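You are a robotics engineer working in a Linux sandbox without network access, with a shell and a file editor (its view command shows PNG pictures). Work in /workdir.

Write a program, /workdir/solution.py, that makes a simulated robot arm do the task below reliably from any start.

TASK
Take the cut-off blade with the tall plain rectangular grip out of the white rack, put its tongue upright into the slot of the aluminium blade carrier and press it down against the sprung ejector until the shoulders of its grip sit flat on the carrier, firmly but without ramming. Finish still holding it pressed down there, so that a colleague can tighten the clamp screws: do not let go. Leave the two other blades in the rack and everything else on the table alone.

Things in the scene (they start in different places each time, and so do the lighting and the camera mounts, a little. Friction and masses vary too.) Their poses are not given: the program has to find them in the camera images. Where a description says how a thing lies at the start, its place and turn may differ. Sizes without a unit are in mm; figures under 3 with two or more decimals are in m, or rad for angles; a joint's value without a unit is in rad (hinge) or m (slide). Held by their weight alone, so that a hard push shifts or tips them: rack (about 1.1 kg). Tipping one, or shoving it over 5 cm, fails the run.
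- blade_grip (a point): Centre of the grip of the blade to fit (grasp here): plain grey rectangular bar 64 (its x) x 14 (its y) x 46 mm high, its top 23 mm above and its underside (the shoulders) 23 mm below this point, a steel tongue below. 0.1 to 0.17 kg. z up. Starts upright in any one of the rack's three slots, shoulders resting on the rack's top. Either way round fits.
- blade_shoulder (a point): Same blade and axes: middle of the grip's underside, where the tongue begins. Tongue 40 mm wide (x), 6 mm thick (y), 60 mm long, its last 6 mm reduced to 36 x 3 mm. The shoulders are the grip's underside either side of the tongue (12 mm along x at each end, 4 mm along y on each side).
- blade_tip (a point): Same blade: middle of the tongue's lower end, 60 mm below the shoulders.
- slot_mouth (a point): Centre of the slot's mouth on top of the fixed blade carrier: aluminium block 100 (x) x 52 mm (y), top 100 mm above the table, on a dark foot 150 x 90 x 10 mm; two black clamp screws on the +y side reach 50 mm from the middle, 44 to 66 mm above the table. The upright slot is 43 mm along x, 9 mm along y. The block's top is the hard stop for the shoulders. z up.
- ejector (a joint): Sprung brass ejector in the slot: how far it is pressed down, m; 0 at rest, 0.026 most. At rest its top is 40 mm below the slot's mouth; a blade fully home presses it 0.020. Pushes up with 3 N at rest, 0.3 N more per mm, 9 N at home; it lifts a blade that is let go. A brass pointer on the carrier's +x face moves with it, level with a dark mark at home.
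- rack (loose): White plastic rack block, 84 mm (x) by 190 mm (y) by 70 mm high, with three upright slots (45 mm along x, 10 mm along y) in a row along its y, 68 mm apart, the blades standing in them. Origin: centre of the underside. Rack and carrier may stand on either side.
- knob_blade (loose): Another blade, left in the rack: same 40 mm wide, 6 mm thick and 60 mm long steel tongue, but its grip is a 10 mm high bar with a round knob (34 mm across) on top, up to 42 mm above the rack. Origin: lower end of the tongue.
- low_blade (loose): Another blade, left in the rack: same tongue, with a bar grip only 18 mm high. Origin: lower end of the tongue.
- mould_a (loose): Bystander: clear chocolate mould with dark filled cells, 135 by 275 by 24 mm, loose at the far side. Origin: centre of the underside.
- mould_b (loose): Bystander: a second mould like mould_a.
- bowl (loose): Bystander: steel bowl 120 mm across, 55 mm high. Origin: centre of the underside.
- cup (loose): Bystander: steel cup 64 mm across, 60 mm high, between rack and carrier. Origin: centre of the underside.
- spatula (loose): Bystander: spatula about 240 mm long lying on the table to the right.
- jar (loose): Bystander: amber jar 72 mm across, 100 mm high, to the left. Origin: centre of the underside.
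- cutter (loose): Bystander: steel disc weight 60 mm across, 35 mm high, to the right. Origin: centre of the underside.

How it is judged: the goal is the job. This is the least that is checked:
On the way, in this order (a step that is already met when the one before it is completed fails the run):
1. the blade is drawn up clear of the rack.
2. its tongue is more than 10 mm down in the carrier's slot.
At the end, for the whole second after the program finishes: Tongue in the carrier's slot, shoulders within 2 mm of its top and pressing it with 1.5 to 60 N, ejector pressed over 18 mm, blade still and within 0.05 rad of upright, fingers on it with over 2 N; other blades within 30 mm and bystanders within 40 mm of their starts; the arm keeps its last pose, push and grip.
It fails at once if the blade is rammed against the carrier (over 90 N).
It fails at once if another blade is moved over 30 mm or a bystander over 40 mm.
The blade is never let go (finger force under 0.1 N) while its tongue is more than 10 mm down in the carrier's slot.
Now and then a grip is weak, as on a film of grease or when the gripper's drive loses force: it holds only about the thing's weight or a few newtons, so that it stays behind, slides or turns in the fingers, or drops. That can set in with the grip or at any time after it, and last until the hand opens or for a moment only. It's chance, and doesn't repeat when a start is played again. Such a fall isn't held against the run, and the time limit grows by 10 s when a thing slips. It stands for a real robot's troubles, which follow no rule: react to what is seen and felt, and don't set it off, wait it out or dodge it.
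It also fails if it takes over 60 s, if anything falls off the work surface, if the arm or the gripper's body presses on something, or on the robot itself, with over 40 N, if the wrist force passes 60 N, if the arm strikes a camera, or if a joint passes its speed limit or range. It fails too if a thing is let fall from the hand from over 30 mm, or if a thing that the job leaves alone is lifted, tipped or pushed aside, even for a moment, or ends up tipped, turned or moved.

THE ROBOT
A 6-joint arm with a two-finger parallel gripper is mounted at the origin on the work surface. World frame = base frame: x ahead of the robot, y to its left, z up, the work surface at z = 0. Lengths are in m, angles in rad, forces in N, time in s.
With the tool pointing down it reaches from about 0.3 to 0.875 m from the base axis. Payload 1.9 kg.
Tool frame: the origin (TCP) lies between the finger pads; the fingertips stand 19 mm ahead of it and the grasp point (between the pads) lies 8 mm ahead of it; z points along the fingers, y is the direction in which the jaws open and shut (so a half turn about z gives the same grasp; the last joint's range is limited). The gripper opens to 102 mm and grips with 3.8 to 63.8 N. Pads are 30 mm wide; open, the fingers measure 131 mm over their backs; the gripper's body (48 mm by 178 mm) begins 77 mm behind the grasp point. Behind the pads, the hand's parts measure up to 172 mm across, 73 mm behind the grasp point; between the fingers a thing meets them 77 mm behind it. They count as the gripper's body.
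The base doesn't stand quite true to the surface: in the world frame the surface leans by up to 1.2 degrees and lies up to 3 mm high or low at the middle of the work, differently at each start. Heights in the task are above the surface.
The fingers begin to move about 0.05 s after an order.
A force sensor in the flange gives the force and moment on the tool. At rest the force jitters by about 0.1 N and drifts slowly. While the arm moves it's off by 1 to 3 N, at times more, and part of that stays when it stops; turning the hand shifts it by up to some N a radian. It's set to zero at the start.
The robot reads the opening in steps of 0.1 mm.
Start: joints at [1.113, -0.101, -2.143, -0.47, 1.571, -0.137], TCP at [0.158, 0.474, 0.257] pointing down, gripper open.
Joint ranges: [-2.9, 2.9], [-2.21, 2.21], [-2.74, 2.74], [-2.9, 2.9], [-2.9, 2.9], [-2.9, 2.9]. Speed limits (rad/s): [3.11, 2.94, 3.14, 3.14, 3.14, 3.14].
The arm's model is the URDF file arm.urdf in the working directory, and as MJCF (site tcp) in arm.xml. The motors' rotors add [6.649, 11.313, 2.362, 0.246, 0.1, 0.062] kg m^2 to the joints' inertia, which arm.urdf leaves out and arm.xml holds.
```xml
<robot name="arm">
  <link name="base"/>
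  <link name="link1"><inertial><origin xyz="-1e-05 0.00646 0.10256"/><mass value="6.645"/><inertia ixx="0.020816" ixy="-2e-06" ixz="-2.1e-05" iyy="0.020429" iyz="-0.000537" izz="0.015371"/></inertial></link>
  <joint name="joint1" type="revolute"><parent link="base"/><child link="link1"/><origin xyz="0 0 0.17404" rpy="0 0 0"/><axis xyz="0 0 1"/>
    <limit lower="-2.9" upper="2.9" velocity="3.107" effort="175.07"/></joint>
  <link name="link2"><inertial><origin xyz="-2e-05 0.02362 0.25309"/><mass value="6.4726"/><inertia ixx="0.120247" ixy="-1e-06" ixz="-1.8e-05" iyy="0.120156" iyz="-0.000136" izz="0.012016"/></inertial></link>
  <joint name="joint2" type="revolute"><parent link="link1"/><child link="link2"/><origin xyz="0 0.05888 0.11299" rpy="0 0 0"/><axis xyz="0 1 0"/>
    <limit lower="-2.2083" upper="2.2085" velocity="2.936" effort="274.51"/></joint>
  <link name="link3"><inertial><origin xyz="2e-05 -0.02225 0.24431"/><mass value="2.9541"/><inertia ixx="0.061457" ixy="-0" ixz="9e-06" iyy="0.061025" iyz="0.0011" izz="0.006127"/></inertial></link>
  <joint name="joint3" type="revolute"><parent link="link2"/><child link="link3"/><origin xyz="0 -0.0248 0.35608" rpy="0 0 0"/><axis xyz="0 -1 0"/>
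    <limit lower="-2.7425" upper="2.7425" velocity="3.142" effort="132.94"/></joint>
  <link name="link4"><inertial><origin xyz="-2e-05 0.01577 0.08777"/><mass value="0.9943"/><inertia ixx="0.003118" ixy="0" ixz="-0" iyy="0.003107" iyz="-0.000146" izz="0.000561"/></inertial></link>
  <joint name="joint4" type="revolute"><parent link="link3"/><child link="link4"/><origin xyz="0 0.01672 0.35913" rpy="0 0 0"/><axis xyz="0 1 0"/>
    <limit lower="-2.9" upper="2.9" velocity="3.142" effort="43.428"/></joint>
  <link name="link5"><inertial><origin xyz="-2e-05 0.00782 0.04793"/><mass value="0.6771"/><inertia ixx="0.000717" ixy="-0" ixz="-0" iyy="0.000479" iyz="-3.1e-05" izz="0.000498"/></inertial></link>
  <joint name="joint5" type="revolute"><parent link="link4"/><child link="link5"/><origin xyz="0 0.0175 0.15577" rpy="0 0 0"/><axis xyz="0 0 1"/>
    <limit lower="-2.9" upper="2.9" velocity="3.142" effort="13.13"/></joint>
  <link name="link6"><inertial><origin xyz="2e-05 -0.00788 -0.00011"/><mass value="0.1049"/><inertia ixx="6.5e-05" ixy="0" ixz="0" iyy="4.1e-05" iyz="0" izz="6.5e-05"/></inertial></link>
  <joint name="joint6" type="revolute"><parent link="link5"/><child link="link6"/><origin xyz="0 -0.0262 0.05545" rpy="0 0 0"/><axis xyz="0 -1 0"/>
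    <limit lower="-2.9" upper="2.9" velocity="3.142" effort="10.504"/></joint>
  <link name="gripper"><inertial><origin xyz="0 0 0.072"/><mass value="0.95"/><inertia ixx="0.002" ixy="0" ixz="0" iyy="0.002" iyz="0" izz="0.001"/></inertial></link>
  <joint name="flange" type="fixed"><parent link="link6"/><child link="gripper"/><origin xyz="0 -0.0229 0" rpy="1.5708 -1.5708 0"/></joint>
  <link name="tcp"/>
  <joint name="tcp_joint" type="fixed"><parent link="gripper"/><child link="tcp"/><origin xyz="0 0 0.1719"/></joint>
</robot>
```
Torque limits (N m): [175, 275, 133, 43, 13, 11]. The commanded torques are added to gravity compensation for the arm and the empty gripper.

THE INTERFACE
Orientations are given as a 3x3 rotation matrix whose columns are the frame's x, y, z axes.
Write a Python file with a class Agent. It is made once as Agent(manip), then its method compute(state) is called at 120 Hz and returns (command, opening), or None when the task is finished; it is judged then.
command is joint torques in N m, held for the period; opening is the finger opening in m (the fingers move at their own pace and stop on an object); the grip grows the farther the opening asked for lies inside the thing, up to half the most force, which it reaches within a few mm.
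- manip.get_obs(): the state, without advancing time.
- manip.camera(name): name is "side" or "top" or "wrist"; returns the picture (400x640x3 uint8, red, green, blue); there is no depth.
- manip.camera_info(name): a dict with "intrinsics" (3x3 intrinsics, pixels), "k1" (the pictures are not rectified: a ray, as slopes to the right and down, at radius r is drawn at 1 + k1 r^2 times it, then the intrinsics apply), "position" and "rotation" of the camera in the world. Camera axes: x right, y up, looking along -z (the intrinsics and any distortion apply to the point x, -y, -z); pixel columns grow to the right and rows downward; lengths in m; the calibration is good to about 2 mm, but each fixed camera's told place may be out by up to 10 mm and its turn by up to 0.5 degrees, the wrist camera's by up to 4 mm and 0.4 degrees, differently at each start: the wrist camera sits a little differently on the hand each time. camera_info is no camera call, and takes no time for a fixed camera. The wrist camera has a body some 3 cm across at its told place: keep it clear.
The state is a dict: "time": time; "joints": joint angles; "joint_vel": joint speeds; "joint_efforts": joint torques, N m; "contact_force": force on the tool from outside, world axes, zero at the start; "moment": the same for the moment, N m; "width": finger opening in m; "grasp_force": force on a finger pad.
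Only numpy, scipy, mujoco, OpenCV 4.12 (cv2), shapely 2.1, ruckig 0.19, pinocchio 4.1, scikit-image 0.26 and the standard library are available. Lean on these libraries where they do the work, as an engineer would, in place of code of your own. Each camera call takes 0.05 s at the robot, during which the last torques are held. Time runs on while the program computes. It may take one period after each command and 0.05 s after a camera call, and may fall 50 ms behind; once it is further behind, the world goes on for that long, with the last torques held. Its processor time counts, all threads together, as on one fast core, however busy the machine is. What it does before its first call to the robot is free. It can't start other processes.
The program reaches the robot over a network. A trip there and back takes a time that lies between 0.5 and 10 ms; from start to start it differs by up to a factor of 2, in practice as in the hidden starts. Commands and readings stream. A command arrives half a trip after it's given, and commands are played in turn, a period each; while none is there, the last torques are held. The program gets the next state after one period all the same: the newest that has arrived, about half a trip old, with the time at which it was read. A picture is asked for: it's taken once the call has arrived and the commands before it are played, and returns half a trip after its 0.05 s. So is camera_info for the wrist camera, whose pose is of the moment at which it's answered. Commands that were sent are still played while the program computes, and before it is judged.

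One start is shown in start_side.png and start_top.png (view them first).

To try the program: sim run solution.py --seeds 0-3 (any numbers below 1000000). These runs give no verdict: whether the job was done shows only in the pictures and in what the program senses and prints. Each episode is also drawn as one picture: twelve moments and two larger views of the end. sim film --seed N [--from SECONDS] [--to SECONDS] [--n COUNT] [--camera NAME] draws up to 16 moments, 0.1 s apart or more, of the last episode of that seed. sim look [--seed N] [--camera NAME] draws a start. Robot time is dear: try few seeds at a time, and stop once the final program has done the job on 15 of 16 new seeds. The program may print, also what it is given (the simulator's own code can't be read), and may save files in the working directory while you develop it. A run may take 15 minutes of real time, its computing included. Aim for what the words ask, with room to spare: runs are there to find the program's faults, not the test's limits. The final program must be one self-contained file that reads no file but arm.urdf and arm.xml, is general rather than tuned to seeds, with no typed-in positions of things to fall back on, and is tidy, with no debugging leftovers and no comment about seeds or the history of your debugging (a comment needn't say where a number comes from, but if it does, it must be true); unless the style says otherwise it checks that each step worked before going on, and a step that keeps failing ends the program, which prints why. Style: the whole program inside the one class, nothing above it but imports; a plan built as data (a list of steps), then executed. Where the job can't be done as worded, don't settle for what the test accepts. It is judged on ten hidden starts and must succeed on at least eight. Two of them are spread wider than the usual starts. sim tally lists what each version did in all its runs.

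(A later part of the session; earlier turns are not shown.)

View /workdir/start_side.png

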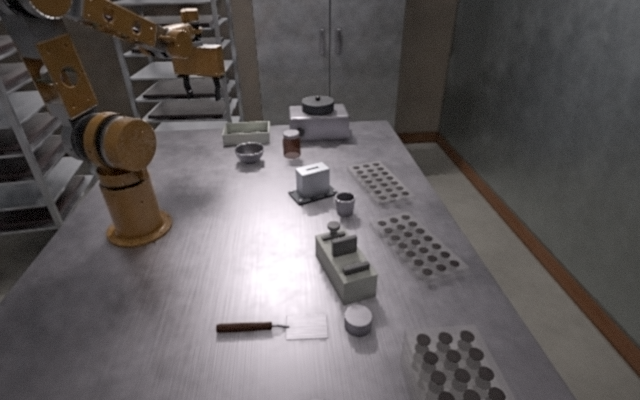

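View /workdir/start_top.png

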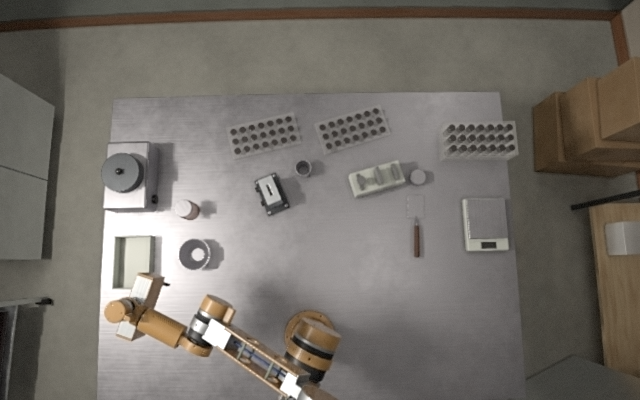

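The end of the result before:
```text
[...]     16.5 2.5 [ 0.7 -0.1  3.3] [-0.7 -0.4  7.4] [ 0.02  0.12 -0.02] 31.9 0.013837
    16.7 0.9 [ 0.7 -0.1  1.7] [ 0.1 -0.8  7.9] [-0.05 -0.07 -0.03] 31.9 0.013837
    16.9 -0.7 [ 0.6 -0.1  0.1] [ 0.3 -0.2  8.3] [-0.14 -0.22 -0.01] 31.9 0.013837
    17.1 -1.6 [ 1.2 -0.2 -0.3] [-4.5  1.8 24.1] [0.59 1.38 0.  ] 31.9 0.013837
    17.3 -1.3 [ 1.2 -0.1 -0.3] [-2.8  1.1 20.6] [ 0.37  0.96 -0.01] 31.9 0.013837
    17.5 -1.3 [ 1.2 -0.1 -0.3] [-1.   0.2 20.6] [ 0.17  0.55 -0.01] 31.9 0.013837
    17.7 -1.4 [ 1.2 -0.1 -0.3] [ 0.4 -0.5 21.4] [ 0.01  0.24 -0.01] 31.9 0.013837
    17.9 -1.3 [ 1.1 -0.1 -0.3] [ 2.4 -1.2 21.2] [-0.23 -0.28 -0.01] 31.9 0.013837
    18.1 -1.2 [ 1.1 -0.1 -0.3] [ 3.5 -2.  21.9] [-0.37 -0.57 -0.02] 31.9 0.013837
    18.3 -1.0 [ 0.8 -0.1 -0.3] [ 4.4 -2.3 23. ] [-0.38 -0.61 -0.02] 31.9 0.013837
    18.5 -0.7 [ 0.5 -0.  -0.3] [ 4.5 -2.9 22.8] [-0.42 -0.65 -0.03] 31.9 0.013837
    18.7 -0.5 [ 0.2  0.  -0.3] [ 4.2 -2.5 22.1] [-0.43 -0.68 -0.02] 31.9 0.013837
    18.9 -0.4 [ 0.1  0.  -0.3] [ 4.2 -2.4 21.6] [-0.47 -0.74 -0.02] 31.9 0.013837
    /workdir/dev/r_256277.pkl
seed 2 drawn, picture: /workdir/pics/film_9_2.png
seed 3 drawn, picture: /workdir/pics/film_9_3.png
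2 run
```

View /workdir/pics/film_9_2.png

```bash
cd /workdir; python - <<'E'
import pickle,numpy as np,cv2
rows=[]
for f in ('269283','256277'):
    d=pickle.load(open(f'dev/r_{f}.pkl','rb'))
    w=[v['image'][80:400,180:500,::-1] for v in d['views'][8:] if v['camera']=='wrist']
    rows.append(cv2.resize(np.hstack(w),(1920,384)))
    s=[]
    for v in d['views']:
        if v['camera']=='side':
            c=(v['tool'][:3,3]-v['info']['position'])@v['info']['rotation'];K=v['info']['intrinsics']
            x,y=int(K[0,2]+K[0,0]*c[0]/-c[2]),int(K[1,2]+K[0,0]*c[1]/c[2])
            s.append(cv2.resize(v['image'][y-30:y+42,x-60:x+60,::-1],(640,384),interpolation=cv2.INTER_CUBIC))
    rows.append(np.hstack(s))
    L=d['log']; 
    for r in L[(L[:,0]>9.8)&(L[:,0]<14)][::10]: print('%.2f'%r[0],(r[1:4]*1e3).round(1),r[7:10].round(1),r[10:13].round(2),r[13:16].round(4))
cv2.imwrite('dev/m.png',np.vstack(rows))
E
```

View /workdir/dev/m.png

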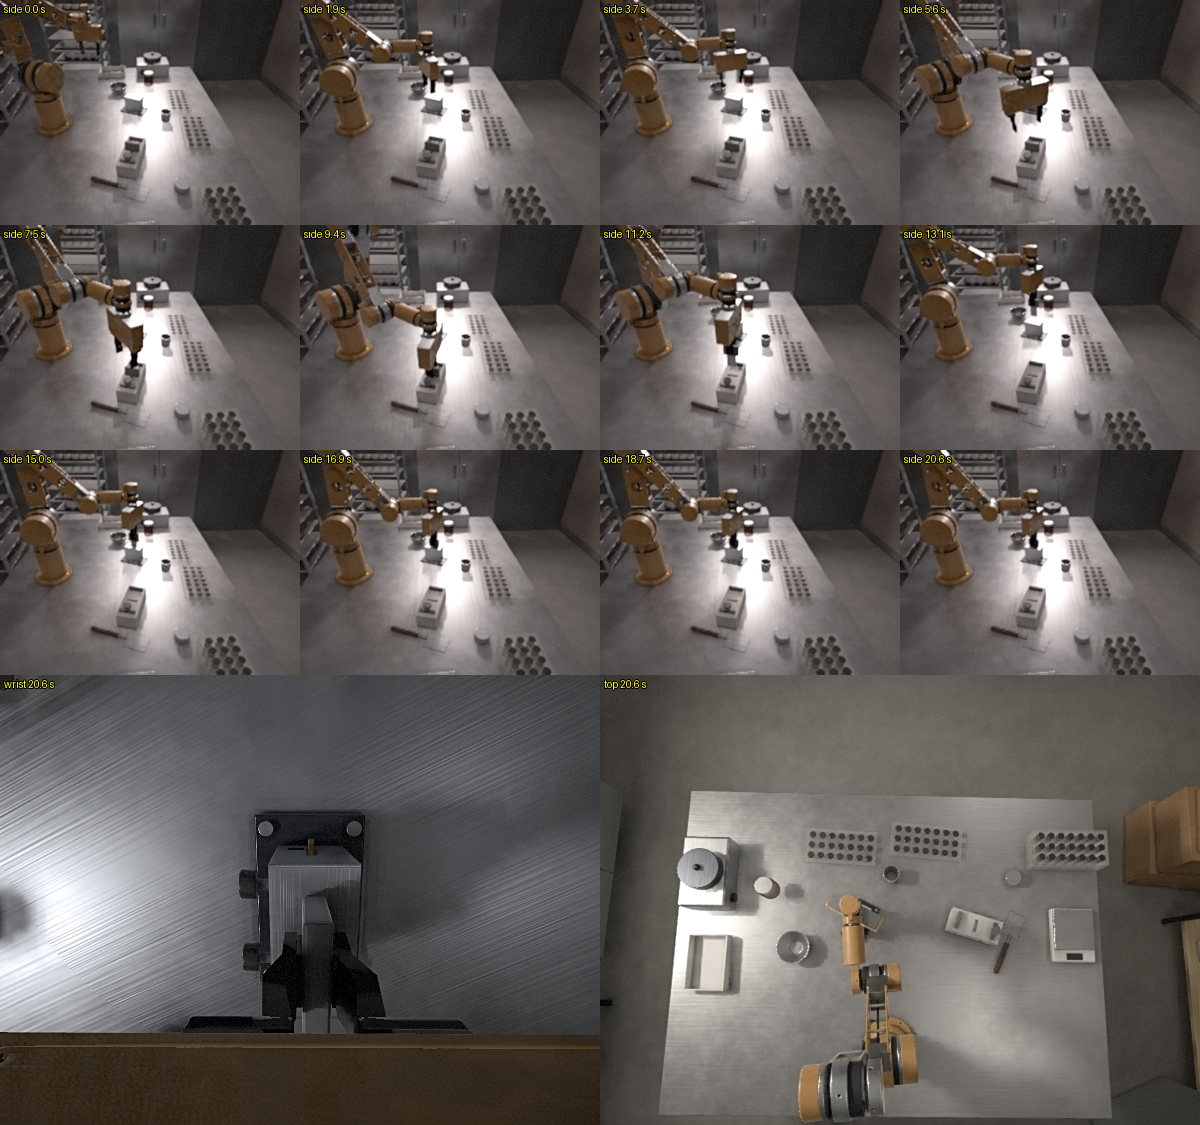

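```text
9.81 [ 424.4 -306.9   97.8] [-2.7 -1.4  0.5] [-0.02 -0.02 -0.02] [0.0298 0.     0.    ]
9.89 [ 424.4 -306.9   97.8] [-2.7 -1.7  1.1] [-0.06 -0.05 -0.03] [1.38000e-02 3.18689e+01 0.00000e+00]
9.97 [ 424.4 -306.9   97.8] [-2.5 -2.   1. ] [-0.03 -0.01 -0.01] [1.38000e-02 3.18693e+01 0.00000e+00]
10.06 [ 424.4 -306.9   97.8] [-2.6 -2.1  1.4] [-0.09 -0.01 -0.01] [1.38000e-02 3.18688e+01 0.00000e+00]
10.14 [ 424.4 -306.9   97.8] [-2.8 -2.   1.1] [-0.11 -0.   -0.03] [1.38000e-02 3.18689e+01 0.00000e+00]
10.22 [ 424.4 -306.8   97.8] [-2.6 -2.2  1. ] [-0.11 -0.01 -0.02] [1.38000e-02 3.18687e+01 0.00000e+00]
10.31 [ 424.4 -306.8   97.8] [-2.5 -2.2  0.9] [-0.13 -0.06 -0.02] [1.38000e-02 3.18693e+01 0.00000e+00]
10.39 [ 424.4 -306.8   97.8] [-2.5 -2.   0.9] [-0.12 -0.06 -0.03] [1.38000e-02 3.18692e+01 0.00000e+00]
10.53 [ 424.4 -306.8   97.8] [-2.5 -2.5  1. ] [-0.14 -0.05 -0.02] [1.38000e-02 3.18696e+01 0.00000e+00]
10.62 [ 424.4 -306.8   99.1] [-1.9 -1.1 -2.5] [-0.   -0.02 -0.02] [1.38000e-02 3.18691e+01 0.00000e+00]
10.70 [ 424.2 -306.6  104.9] [-1.3  0.6 -2.8] [ 0.01 -0.01 -0.02] [1.38000e-02 3.18694e+01 0.00000e+00]
10.78 [ 424.3 -306.6  116.5] [-2.5 -1.4 -2.7] [ 0.01 -0.02 -0.02] [1.38000e-02 3.18693e+01 0.00000e+00]
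10.87 [ 424.4 -306.8  133.4] [-2.4 -2.  -2.1] [ 0.01 -0.04 -0.02] [1.38000e-02 3.18692e+01 0.00000e+00]
10.95 [ 424.6 -306.9  153.7] [-1.7 -1.6 -1.4] [ 0.02 -0.01 -0.03] [1.3800e-02 3.1869e+01 0.0000e+00]
11.03 [ 424.7 -307.2  174.8] [-2.6 -0.7 -1.3] [ 0.02 -0.02 -0.03] [1.38000e-02 3.18692e+01 0.00000e+00]
11.12 [ 424.6 -307.4  194. ] [-4.4 -0.2 -0.6] [ 0.   -0.04 -0.03] [1.38000e-02 3.18689e+01 0.00000e+00]
11.20 [ 424.5 -307.6  208.9] [-2.1 -0.6  0.2] [-0.01 -0.01 -0.03] [1.3800e-02 3.1869e+01 0.0000e+00]
11.28 [ 424.5 -307.7  218.3] [-3.4 -0.3  0.3] [-0.01 -0.01 -0.04] [1.38000e-02 3.18691e+01 0.00000e+00]
11.37 [ 424.4 -307.7  222.2] [-2.6 -1.6 -1.3] [ 0.   -0.03 -0.02] [1.38000e-02 3.18693e+01 0.00000e+00]
11.45 [ 424.4 -307.7  222.7] [-2.7 -1.4 -1.8] [-0.   -0.02 -0.02] [1.38000e-02 3.18692e+01 0.00000e+00]
11.53 [ 424.4 -307.7  222.7] [-2.5 -1.4 -1.7] [ 0.01 -0.04 -0.02] [1.38000e-02 3.18692e+01 0.00000e+00]
11.72 [ 424.3 -307.8  222.7] [-2.3 -1.5 -1.4] [-0.02 -0.03 -0.02] [1.38000e-02 3.18688e+01 0.00000e+00]
11.80 [ 424.9 -307.   223. ] [-2.9 -1.9 -0.6] [-0.09  0.02 -0.02] [1.38000e-02 3.18694e+01 0.00000e+00]
11.88 [ 427.7 -301.9  223.3] [-2.6 -3.5 -1.1] [-0.09  0.01 -0.02] [1.38000e-02 3.18695e+01 0.00000e+00]
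11.97 [ 433.3 -290.4  223.3] [-2.7 -1.5  0.2] [-0.13  0.04 -0.03] [1.38000e-02 3.18696e+01 0.00000e+00]
12.05 [ 441.6 -271.6  223.3] [-2.8 -2.9 -1.2] [-0.13  0.   -0.03] [1.38000e-02 3.18697e+01 0.00000e+00]
12.13 [ 451.9 -245.1  223.5] [-1.1 -2.5 -3.3] [-0.14 -0.01 -0.03] [1.38000e-02 3.18698e+01 0.00000e+00]
12.22 [ 462.8 -211.4  223.8] [ 0.5 -3.  -0.6] [-0.11 -0.04 -0.02] [1.38000e-02 3.18696e+01 0.00000e+00]
12.30 [ 472.2 -171.6  224. ] [-1.3 -2.8 -0.7] [-0.06 -0.08 -0.02] [1.38000e-02 3.18692e+01 0.00000e+00]
12.38 [ 478.6 -127.9  224.3] [-2.3 -0.8 -0.4] [-0.03 -0.1  -0.02] [1.38000e-02 3.18691e+01 0.00000e+00]
12.47 [481.1 -82.6 224.5] [-2.1 -3.7 -1.7] [ 0.03 -0.11 -0.02] [1.38000e-02 3.18691e+01 0.00000e+00]
12.55 [479.5 -38.3 224.9] [-0.8 -2.8 -2.1] [ 0.06 -0.09 -0.03] [1.3800e-02 3.1869e+01 0.0000e+00]
12.63 [474.4   2.4 225.3] [-2.2 -2.5 -0.2] [ 0.1  -0.05 -0.02] [1.38000e-02 3.18693e+01 0.00000e+00]
12.72 [467.   37.8 225.6] [-0.4 -1.3 -0.1] [ 0.12 -0.04 -0.02] [1.38000e-02 3.18688e+01 0.00000e+00]
12.80 [458.8  66.5 225.9] [-2.   1.3 -0.5] [ 0.13 -0.01 -0.03] [1.38000e-02 3.18688e+01 0.00000e+00]
12.88 [451.3  88.  226.1] [-2.3  1.8 -0.8] [ 0.13  0.02 -0.02] [1.38000e-02 3.18693e+01 0.00000e+00]
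12.97 [445.7 102.3 226.4] [-2.6 -0.7 -1.2] [ 0.12  0.01 -0.03] [1.38000e-02 3.18689e+01 0.00000e+00]
13.05 [442.4 110.2 226.5] [-2.1  0.1 -1. ] [ 0.07  0.03 -0.01] [1.3800e-02 3.1869e+01 0.0000e+00]
13.13 [441.2 113.1 226.7] [-2.9 -1.  -1.2] [ 0.04 -0.   -0.02] [1.38000e-02 3.18691e+01 0.00000e+00]
13.22 [441.2 113.5 226.7] [-2.7 -1.6 -0.8] [-0.01 -0.04 -0.03] [1.38000e-02 3.18691e+01 0.00000e+00]
13.30 [440.6 113.4 223.8] [-2.9 -0.2  0. ] [-0.   -0.01 -0.01] [1.38000e-02 3.18697e+01 0.00000e+00]
13.38 [440.3 113.4 216.2] [-2.6 -1.9 -1.5] [-0.02 -0.03 -0.01] [1.38000e-02 3.18689e+01 0.00000e+00]
13.47 [440.4 113.5 207. ] [-2.4 -0.6 -1.2] [ 0.   -0.03 -0.03] [1.38000e-02 3.18692e+01 0.00000e+00]
13.55 [440.6 113.5 200.9] [-2.8 -0.6 -2.1] [-0.01 -0.03 -0.03] [1.38000e-02 3.18691e+01 0.00000e+00]
13.63 [440.7 113.6 199.6] [-1.6 -0.8 -1. ] [-0.   -0.04 -0.02] [1.38000e-02 3.18691e+01 0.00000e+00]
13.72 [440.7 113.6 199.4] [-1.8 -0.9 -1.4] [-0.01 -0.02 -0.01] [1.38000e-02 3.18694e+01 0.00000e+00]
13.91 [440.7 113.6 199.4] [-2.1 -0.9 -1.5] [-0.    0.01 -0.01] [1.38000e-02 3.18697e+01 0.00000e+00]
13.99 [440.9 113.6 198. ] [-2.8 -0.7 -1.3] [-0.01 -0.02 -0.02] [1.38000e-02 3.18691e+01 0.00000e+00]
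9.81 [550.9 158.2 106.8] [ 0.4 -1.6 -1.2] [-0.04  0.02 -0.02] [0.04 0.   0.04]
9.89 [551.1 158.2 102.9] [ 0.5 -2.3 -0.6] [-0.03  0.01 -0.02] [0.04 0.   0.04]
9.97 [551.1 158.2 102.3] [ 0.1 -1.8  0. ] [-0.04  0.01 -0.03] [0.04 0.   0.04]
10.06 [551.1 158.2 102.2] [ 0.  -1.7  0.3] [-0.03  0.01 -0.01] [0.04 0.   0.04]
10.20 [551.1 158.2 102.1] [ 0.  -2.   0.3] [-0.03  0.01 -0.02] [0.04 0.   0.  ]
10.28 [551.1 158.2 102.1] [ 0.  -2.   0.4] [-0.03  0.02 -0.01] [0.0298 0.     0.    ]
10.37 [551.1 158.2 102.1] [-0.2 -1.7  0.2] [-0.06 -0.01 -0.01] [1.38000e-02 3.18915e+01 0.00000e+00]
10.45 [551.1 158.2 102.1] [ 0.3 -1.7  0.4] [-0.   -0.02 -0.01] [1.38000e-02 3.18919e+01 0.00000e+00]
10.53 [551.1 158.2 102.1] [ 0.3 -1.7  0.6] [-0.   -0.03 -0.01] [1.38000e-02 3.18918e+01 0.00000e+00]
10.62 [551.1 158.2 102.1] [ 0.  -1.9  0.6] [ 0.01 -0.06 -0.01] [1.38000e-02 3.18918e+01 0.00000e+00]
10.70 [551.1 158.2 102.1] [ 0.5 -1.7  0.8] [-0.   -0.07 -0.01] [1.38000e-02 3.18918e+01 0.00000e+00]
10.78 [551.  158.2 102.1] [ 0.4 -1.6  0.4] [-0.   -0.08 -0.02] [1.38000e-02 3.18919e+01 0.00000e+00]
10.87 [551.  158.2 102.1] [ 0.3 -1.7  0.3] [-0.   -0.05 -0.01] [1.38000e-02 3.18919e+01 0.00000e+00]
11.00 [551.  158.2 102.1] [ 0.6 -1.6  0.6] [-0.   -0.06 -0.01] [1.38000e-02 3.18918e+01 0.00000e+00]
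11.08 [551.  158.2 103.3] [ 0.5 -1.2 -3.7] [-0.04  0.01 -0.02] [1.38000e-02 3.18915e+01 0.00000e+00]
11.17 [550.6 158.1 108.9] [-0.3 -1.5 -4.3] [-0.03  0.04 -0.02] [1.38000e-02 3.18919e+01 0.00000e+00]
11.25 [550.3 158.  120.3] [-0.4 -0.6 -3.8] [-0.03  0.03 -0.01] [1.38000e-02 3.18917e+01 0.00000e+00]
11.33 [550.2 157.9 137. ] [-0.6 -1.4 -2.9] [-0.02  0.02 -0.01] [1.38000e-02 3.18916e+01 0.00000e+00]
11.42 [550.  157.8 157. ] [ 1.  -1.8 -2.7] [-0.04  0.02 -0.01] [1.38000e-02 3.18916e+01 0.00000e+00]
11.50 [549.7 157.7 177.9] [ 0.2 -1.9 -2.3] [-0.04  0.01 -0.02] [1.38000e-02 3.18917e+01 0.00000e+00]
11.58 [549.4 157.6 197.1] [-0.2 -1.5 -1.1] [-0.04  0.02 -0.03] [1.38000e-02 3.18916e+01 0.00000e+00]
11.67 [549.1 157.5 212.4] [ 0.6 -2.3 -2.6] [-0.04  0.02 -0.02] [1.38000e-02 3.18916e+01 0.00000e+00]
11.75 [548.8 157.5 222.1] [ 1.  -1.7 -2.6] [-0.02  0.01 -0.02] [1.38000e-02 3.18916e+01 0.00000e+00]
11.83 [548.7 157.4 226.4] [ 0.1 -2.  -2.6] [-0.05  0.02 -0.02] [1.38000e-02 3.18916e+01 0.00000e+00]
11.92 [548.7 157.4 227. ] [ 0.6 -1.6 -3.2] [-0.03  0.03 -0.02] [1.38000e-02 3.18917e+01 0.00000e+00]
12.00 [548.7 157.4 227. ] [ 0.7 -1.5 -2.8] [-0.03  0.03 -0.01] [1.38000e-02 3.18916e+01 0.00000e+00]
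12.18 [548.7 157.4 227. ] [ 0.3 -1.7 -2.9] [-0.02  0.02 -0.02] [1.38000e-02 3.18916e+01 0.00000e+00]
12.27 [548.9 155.8 227.3] [ 0.5 -0.6 -1.9] [ 0.07 -0.   -0.01] [1.38000e-02 3.18916e+01 0.00000e+00]
12.35 [548.2 148.6 227.2] [ 0.5  0.3 -2.2] [ 0.11 -0.   -0.01] [1.38000e-02 3.18912e+01 0.00000e+00]
12.43 [546.4 133.2 226.8] [ 0.1  0.7 -3.2] [ 0.15 -0.01 -0.  ] [1.38000e-02 3.18913e+01 0.00000e+00]
12.52 [542.9 108.9 226.4] [ 1.  -1.5 -1.3] [ 0.12 -0.04  0.  ] [1.38000e-02 3.18909e+01 0.00000e+00]
12.60 [536.7  76.7 226.1] [ 0.7 -1.2 -1.8] [ 0.06 -0.05 -0.02] [1.38000e-02 3.18909e+01 0.00000e+00]
12.68 [526.7  39.3 225.7] [ 1.8  1.  -1.1] [ 0.01 -0.05 -0.02] [1.38000e-02 3.18912e+01 0.00000e+00]
12.77 [ 5.124e+02 -2.000e-01  2.251e+02] [ 0.9 -2.7 -3. ] [-0.05 -0.05 -0.01] [1.3800e-02 3.1891e+01 0.0000e+00]
12.85 [494.9 -38.6 224.9] [-0.1 -3.4 -3.8] [-0.09 -0.02 -0.01] [1.38000e-02 3.18911e+01 0.00000e+00]
12.93 [475.3 -73.1 224.6] [ 2.  -0.  -2.7] [-0.13  0.01 -0.01] [1.38000e-02 3.18913e+01 0.00000e+00]
13.02 [ 455.7 -101.6  224. ] [ 1.4 -2.6 -1.7] [-0.17  0.06 -0.01] [1.38000e-02 3.18914e+01 0.00000e+00]
13.10 [ 438.4 -123.1  223.5] [-0.8 -3.9 -2.5] [-0.16  0.09 -0.02] [1.38000e-02 3.18919e+01 0.00000e+00]
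13.18 [ 425.2 -137.8  223.2] [-0.8 -3.  -3. ] [-0.16  0.1  -0.02] [1.3800e-02 3.1892e+01 0.0000e+00]
13.27 [ 417.  -146.4  223. ] [-1.9 -3.6 -3.3] [-0.12  0.12 -0.03] [1.38000e-02 3.18918e+01 0.00000e+00]
13.35 [ 413.4 -150.   223. ] [-0.4 -3.1 -2. ] [-0.09  0.09 -0.02] [1.38000e-02 3.18917e+01 0.00000e+00]
13.43 [ 413.  -150.7  223.1] [ 1.  -2.2 -2.5] [-0.04 -0.   -0.02] [1.38000e-02 3.18916e+01 0.00000e+00]
13.52 [ 412.7 -150.4  221.4] [ 0.2 -2.3 -1.9] [-0.03  0.03 -0.01] [1.38000e-02 3.18916e+01 0.00000e+00]
13.60 [ 412.6 -150.3  214.6] [-0.1 -3.1 -3.5] [-0.05  0.02 -0.01] [1.38000e-02 3.18916e+01 0.00000e+00]
13.68 [ 412.8 -150.4  205.3] [-0.2 -2.8 -2. ] [-0.05  0.02 -0.02] [1.38000e-02 3.18916e+01 0.00000e+00]
13.77 [ 412.9 -150.4  198.2] [-1.2 -3.2 -1.6] [-0.03  0.03 -0.02] [1.38000e-02 3.18919e+01 0.00000e+00]
13.85 [ 413.2 -150.4  196.1] [ 0.1 -2.8 -2.2] [-0.05  0.02 -0.01] [1.38000e-02 3.18918e+01 0.00000e+00]
13.93 [ 413.2 -150.3  195.9] [-0.1 -2.2 -1.8] [-0.04  0.01 -0.02] [1.38000e-02 3.18915e+01 0.00000e+00]
```

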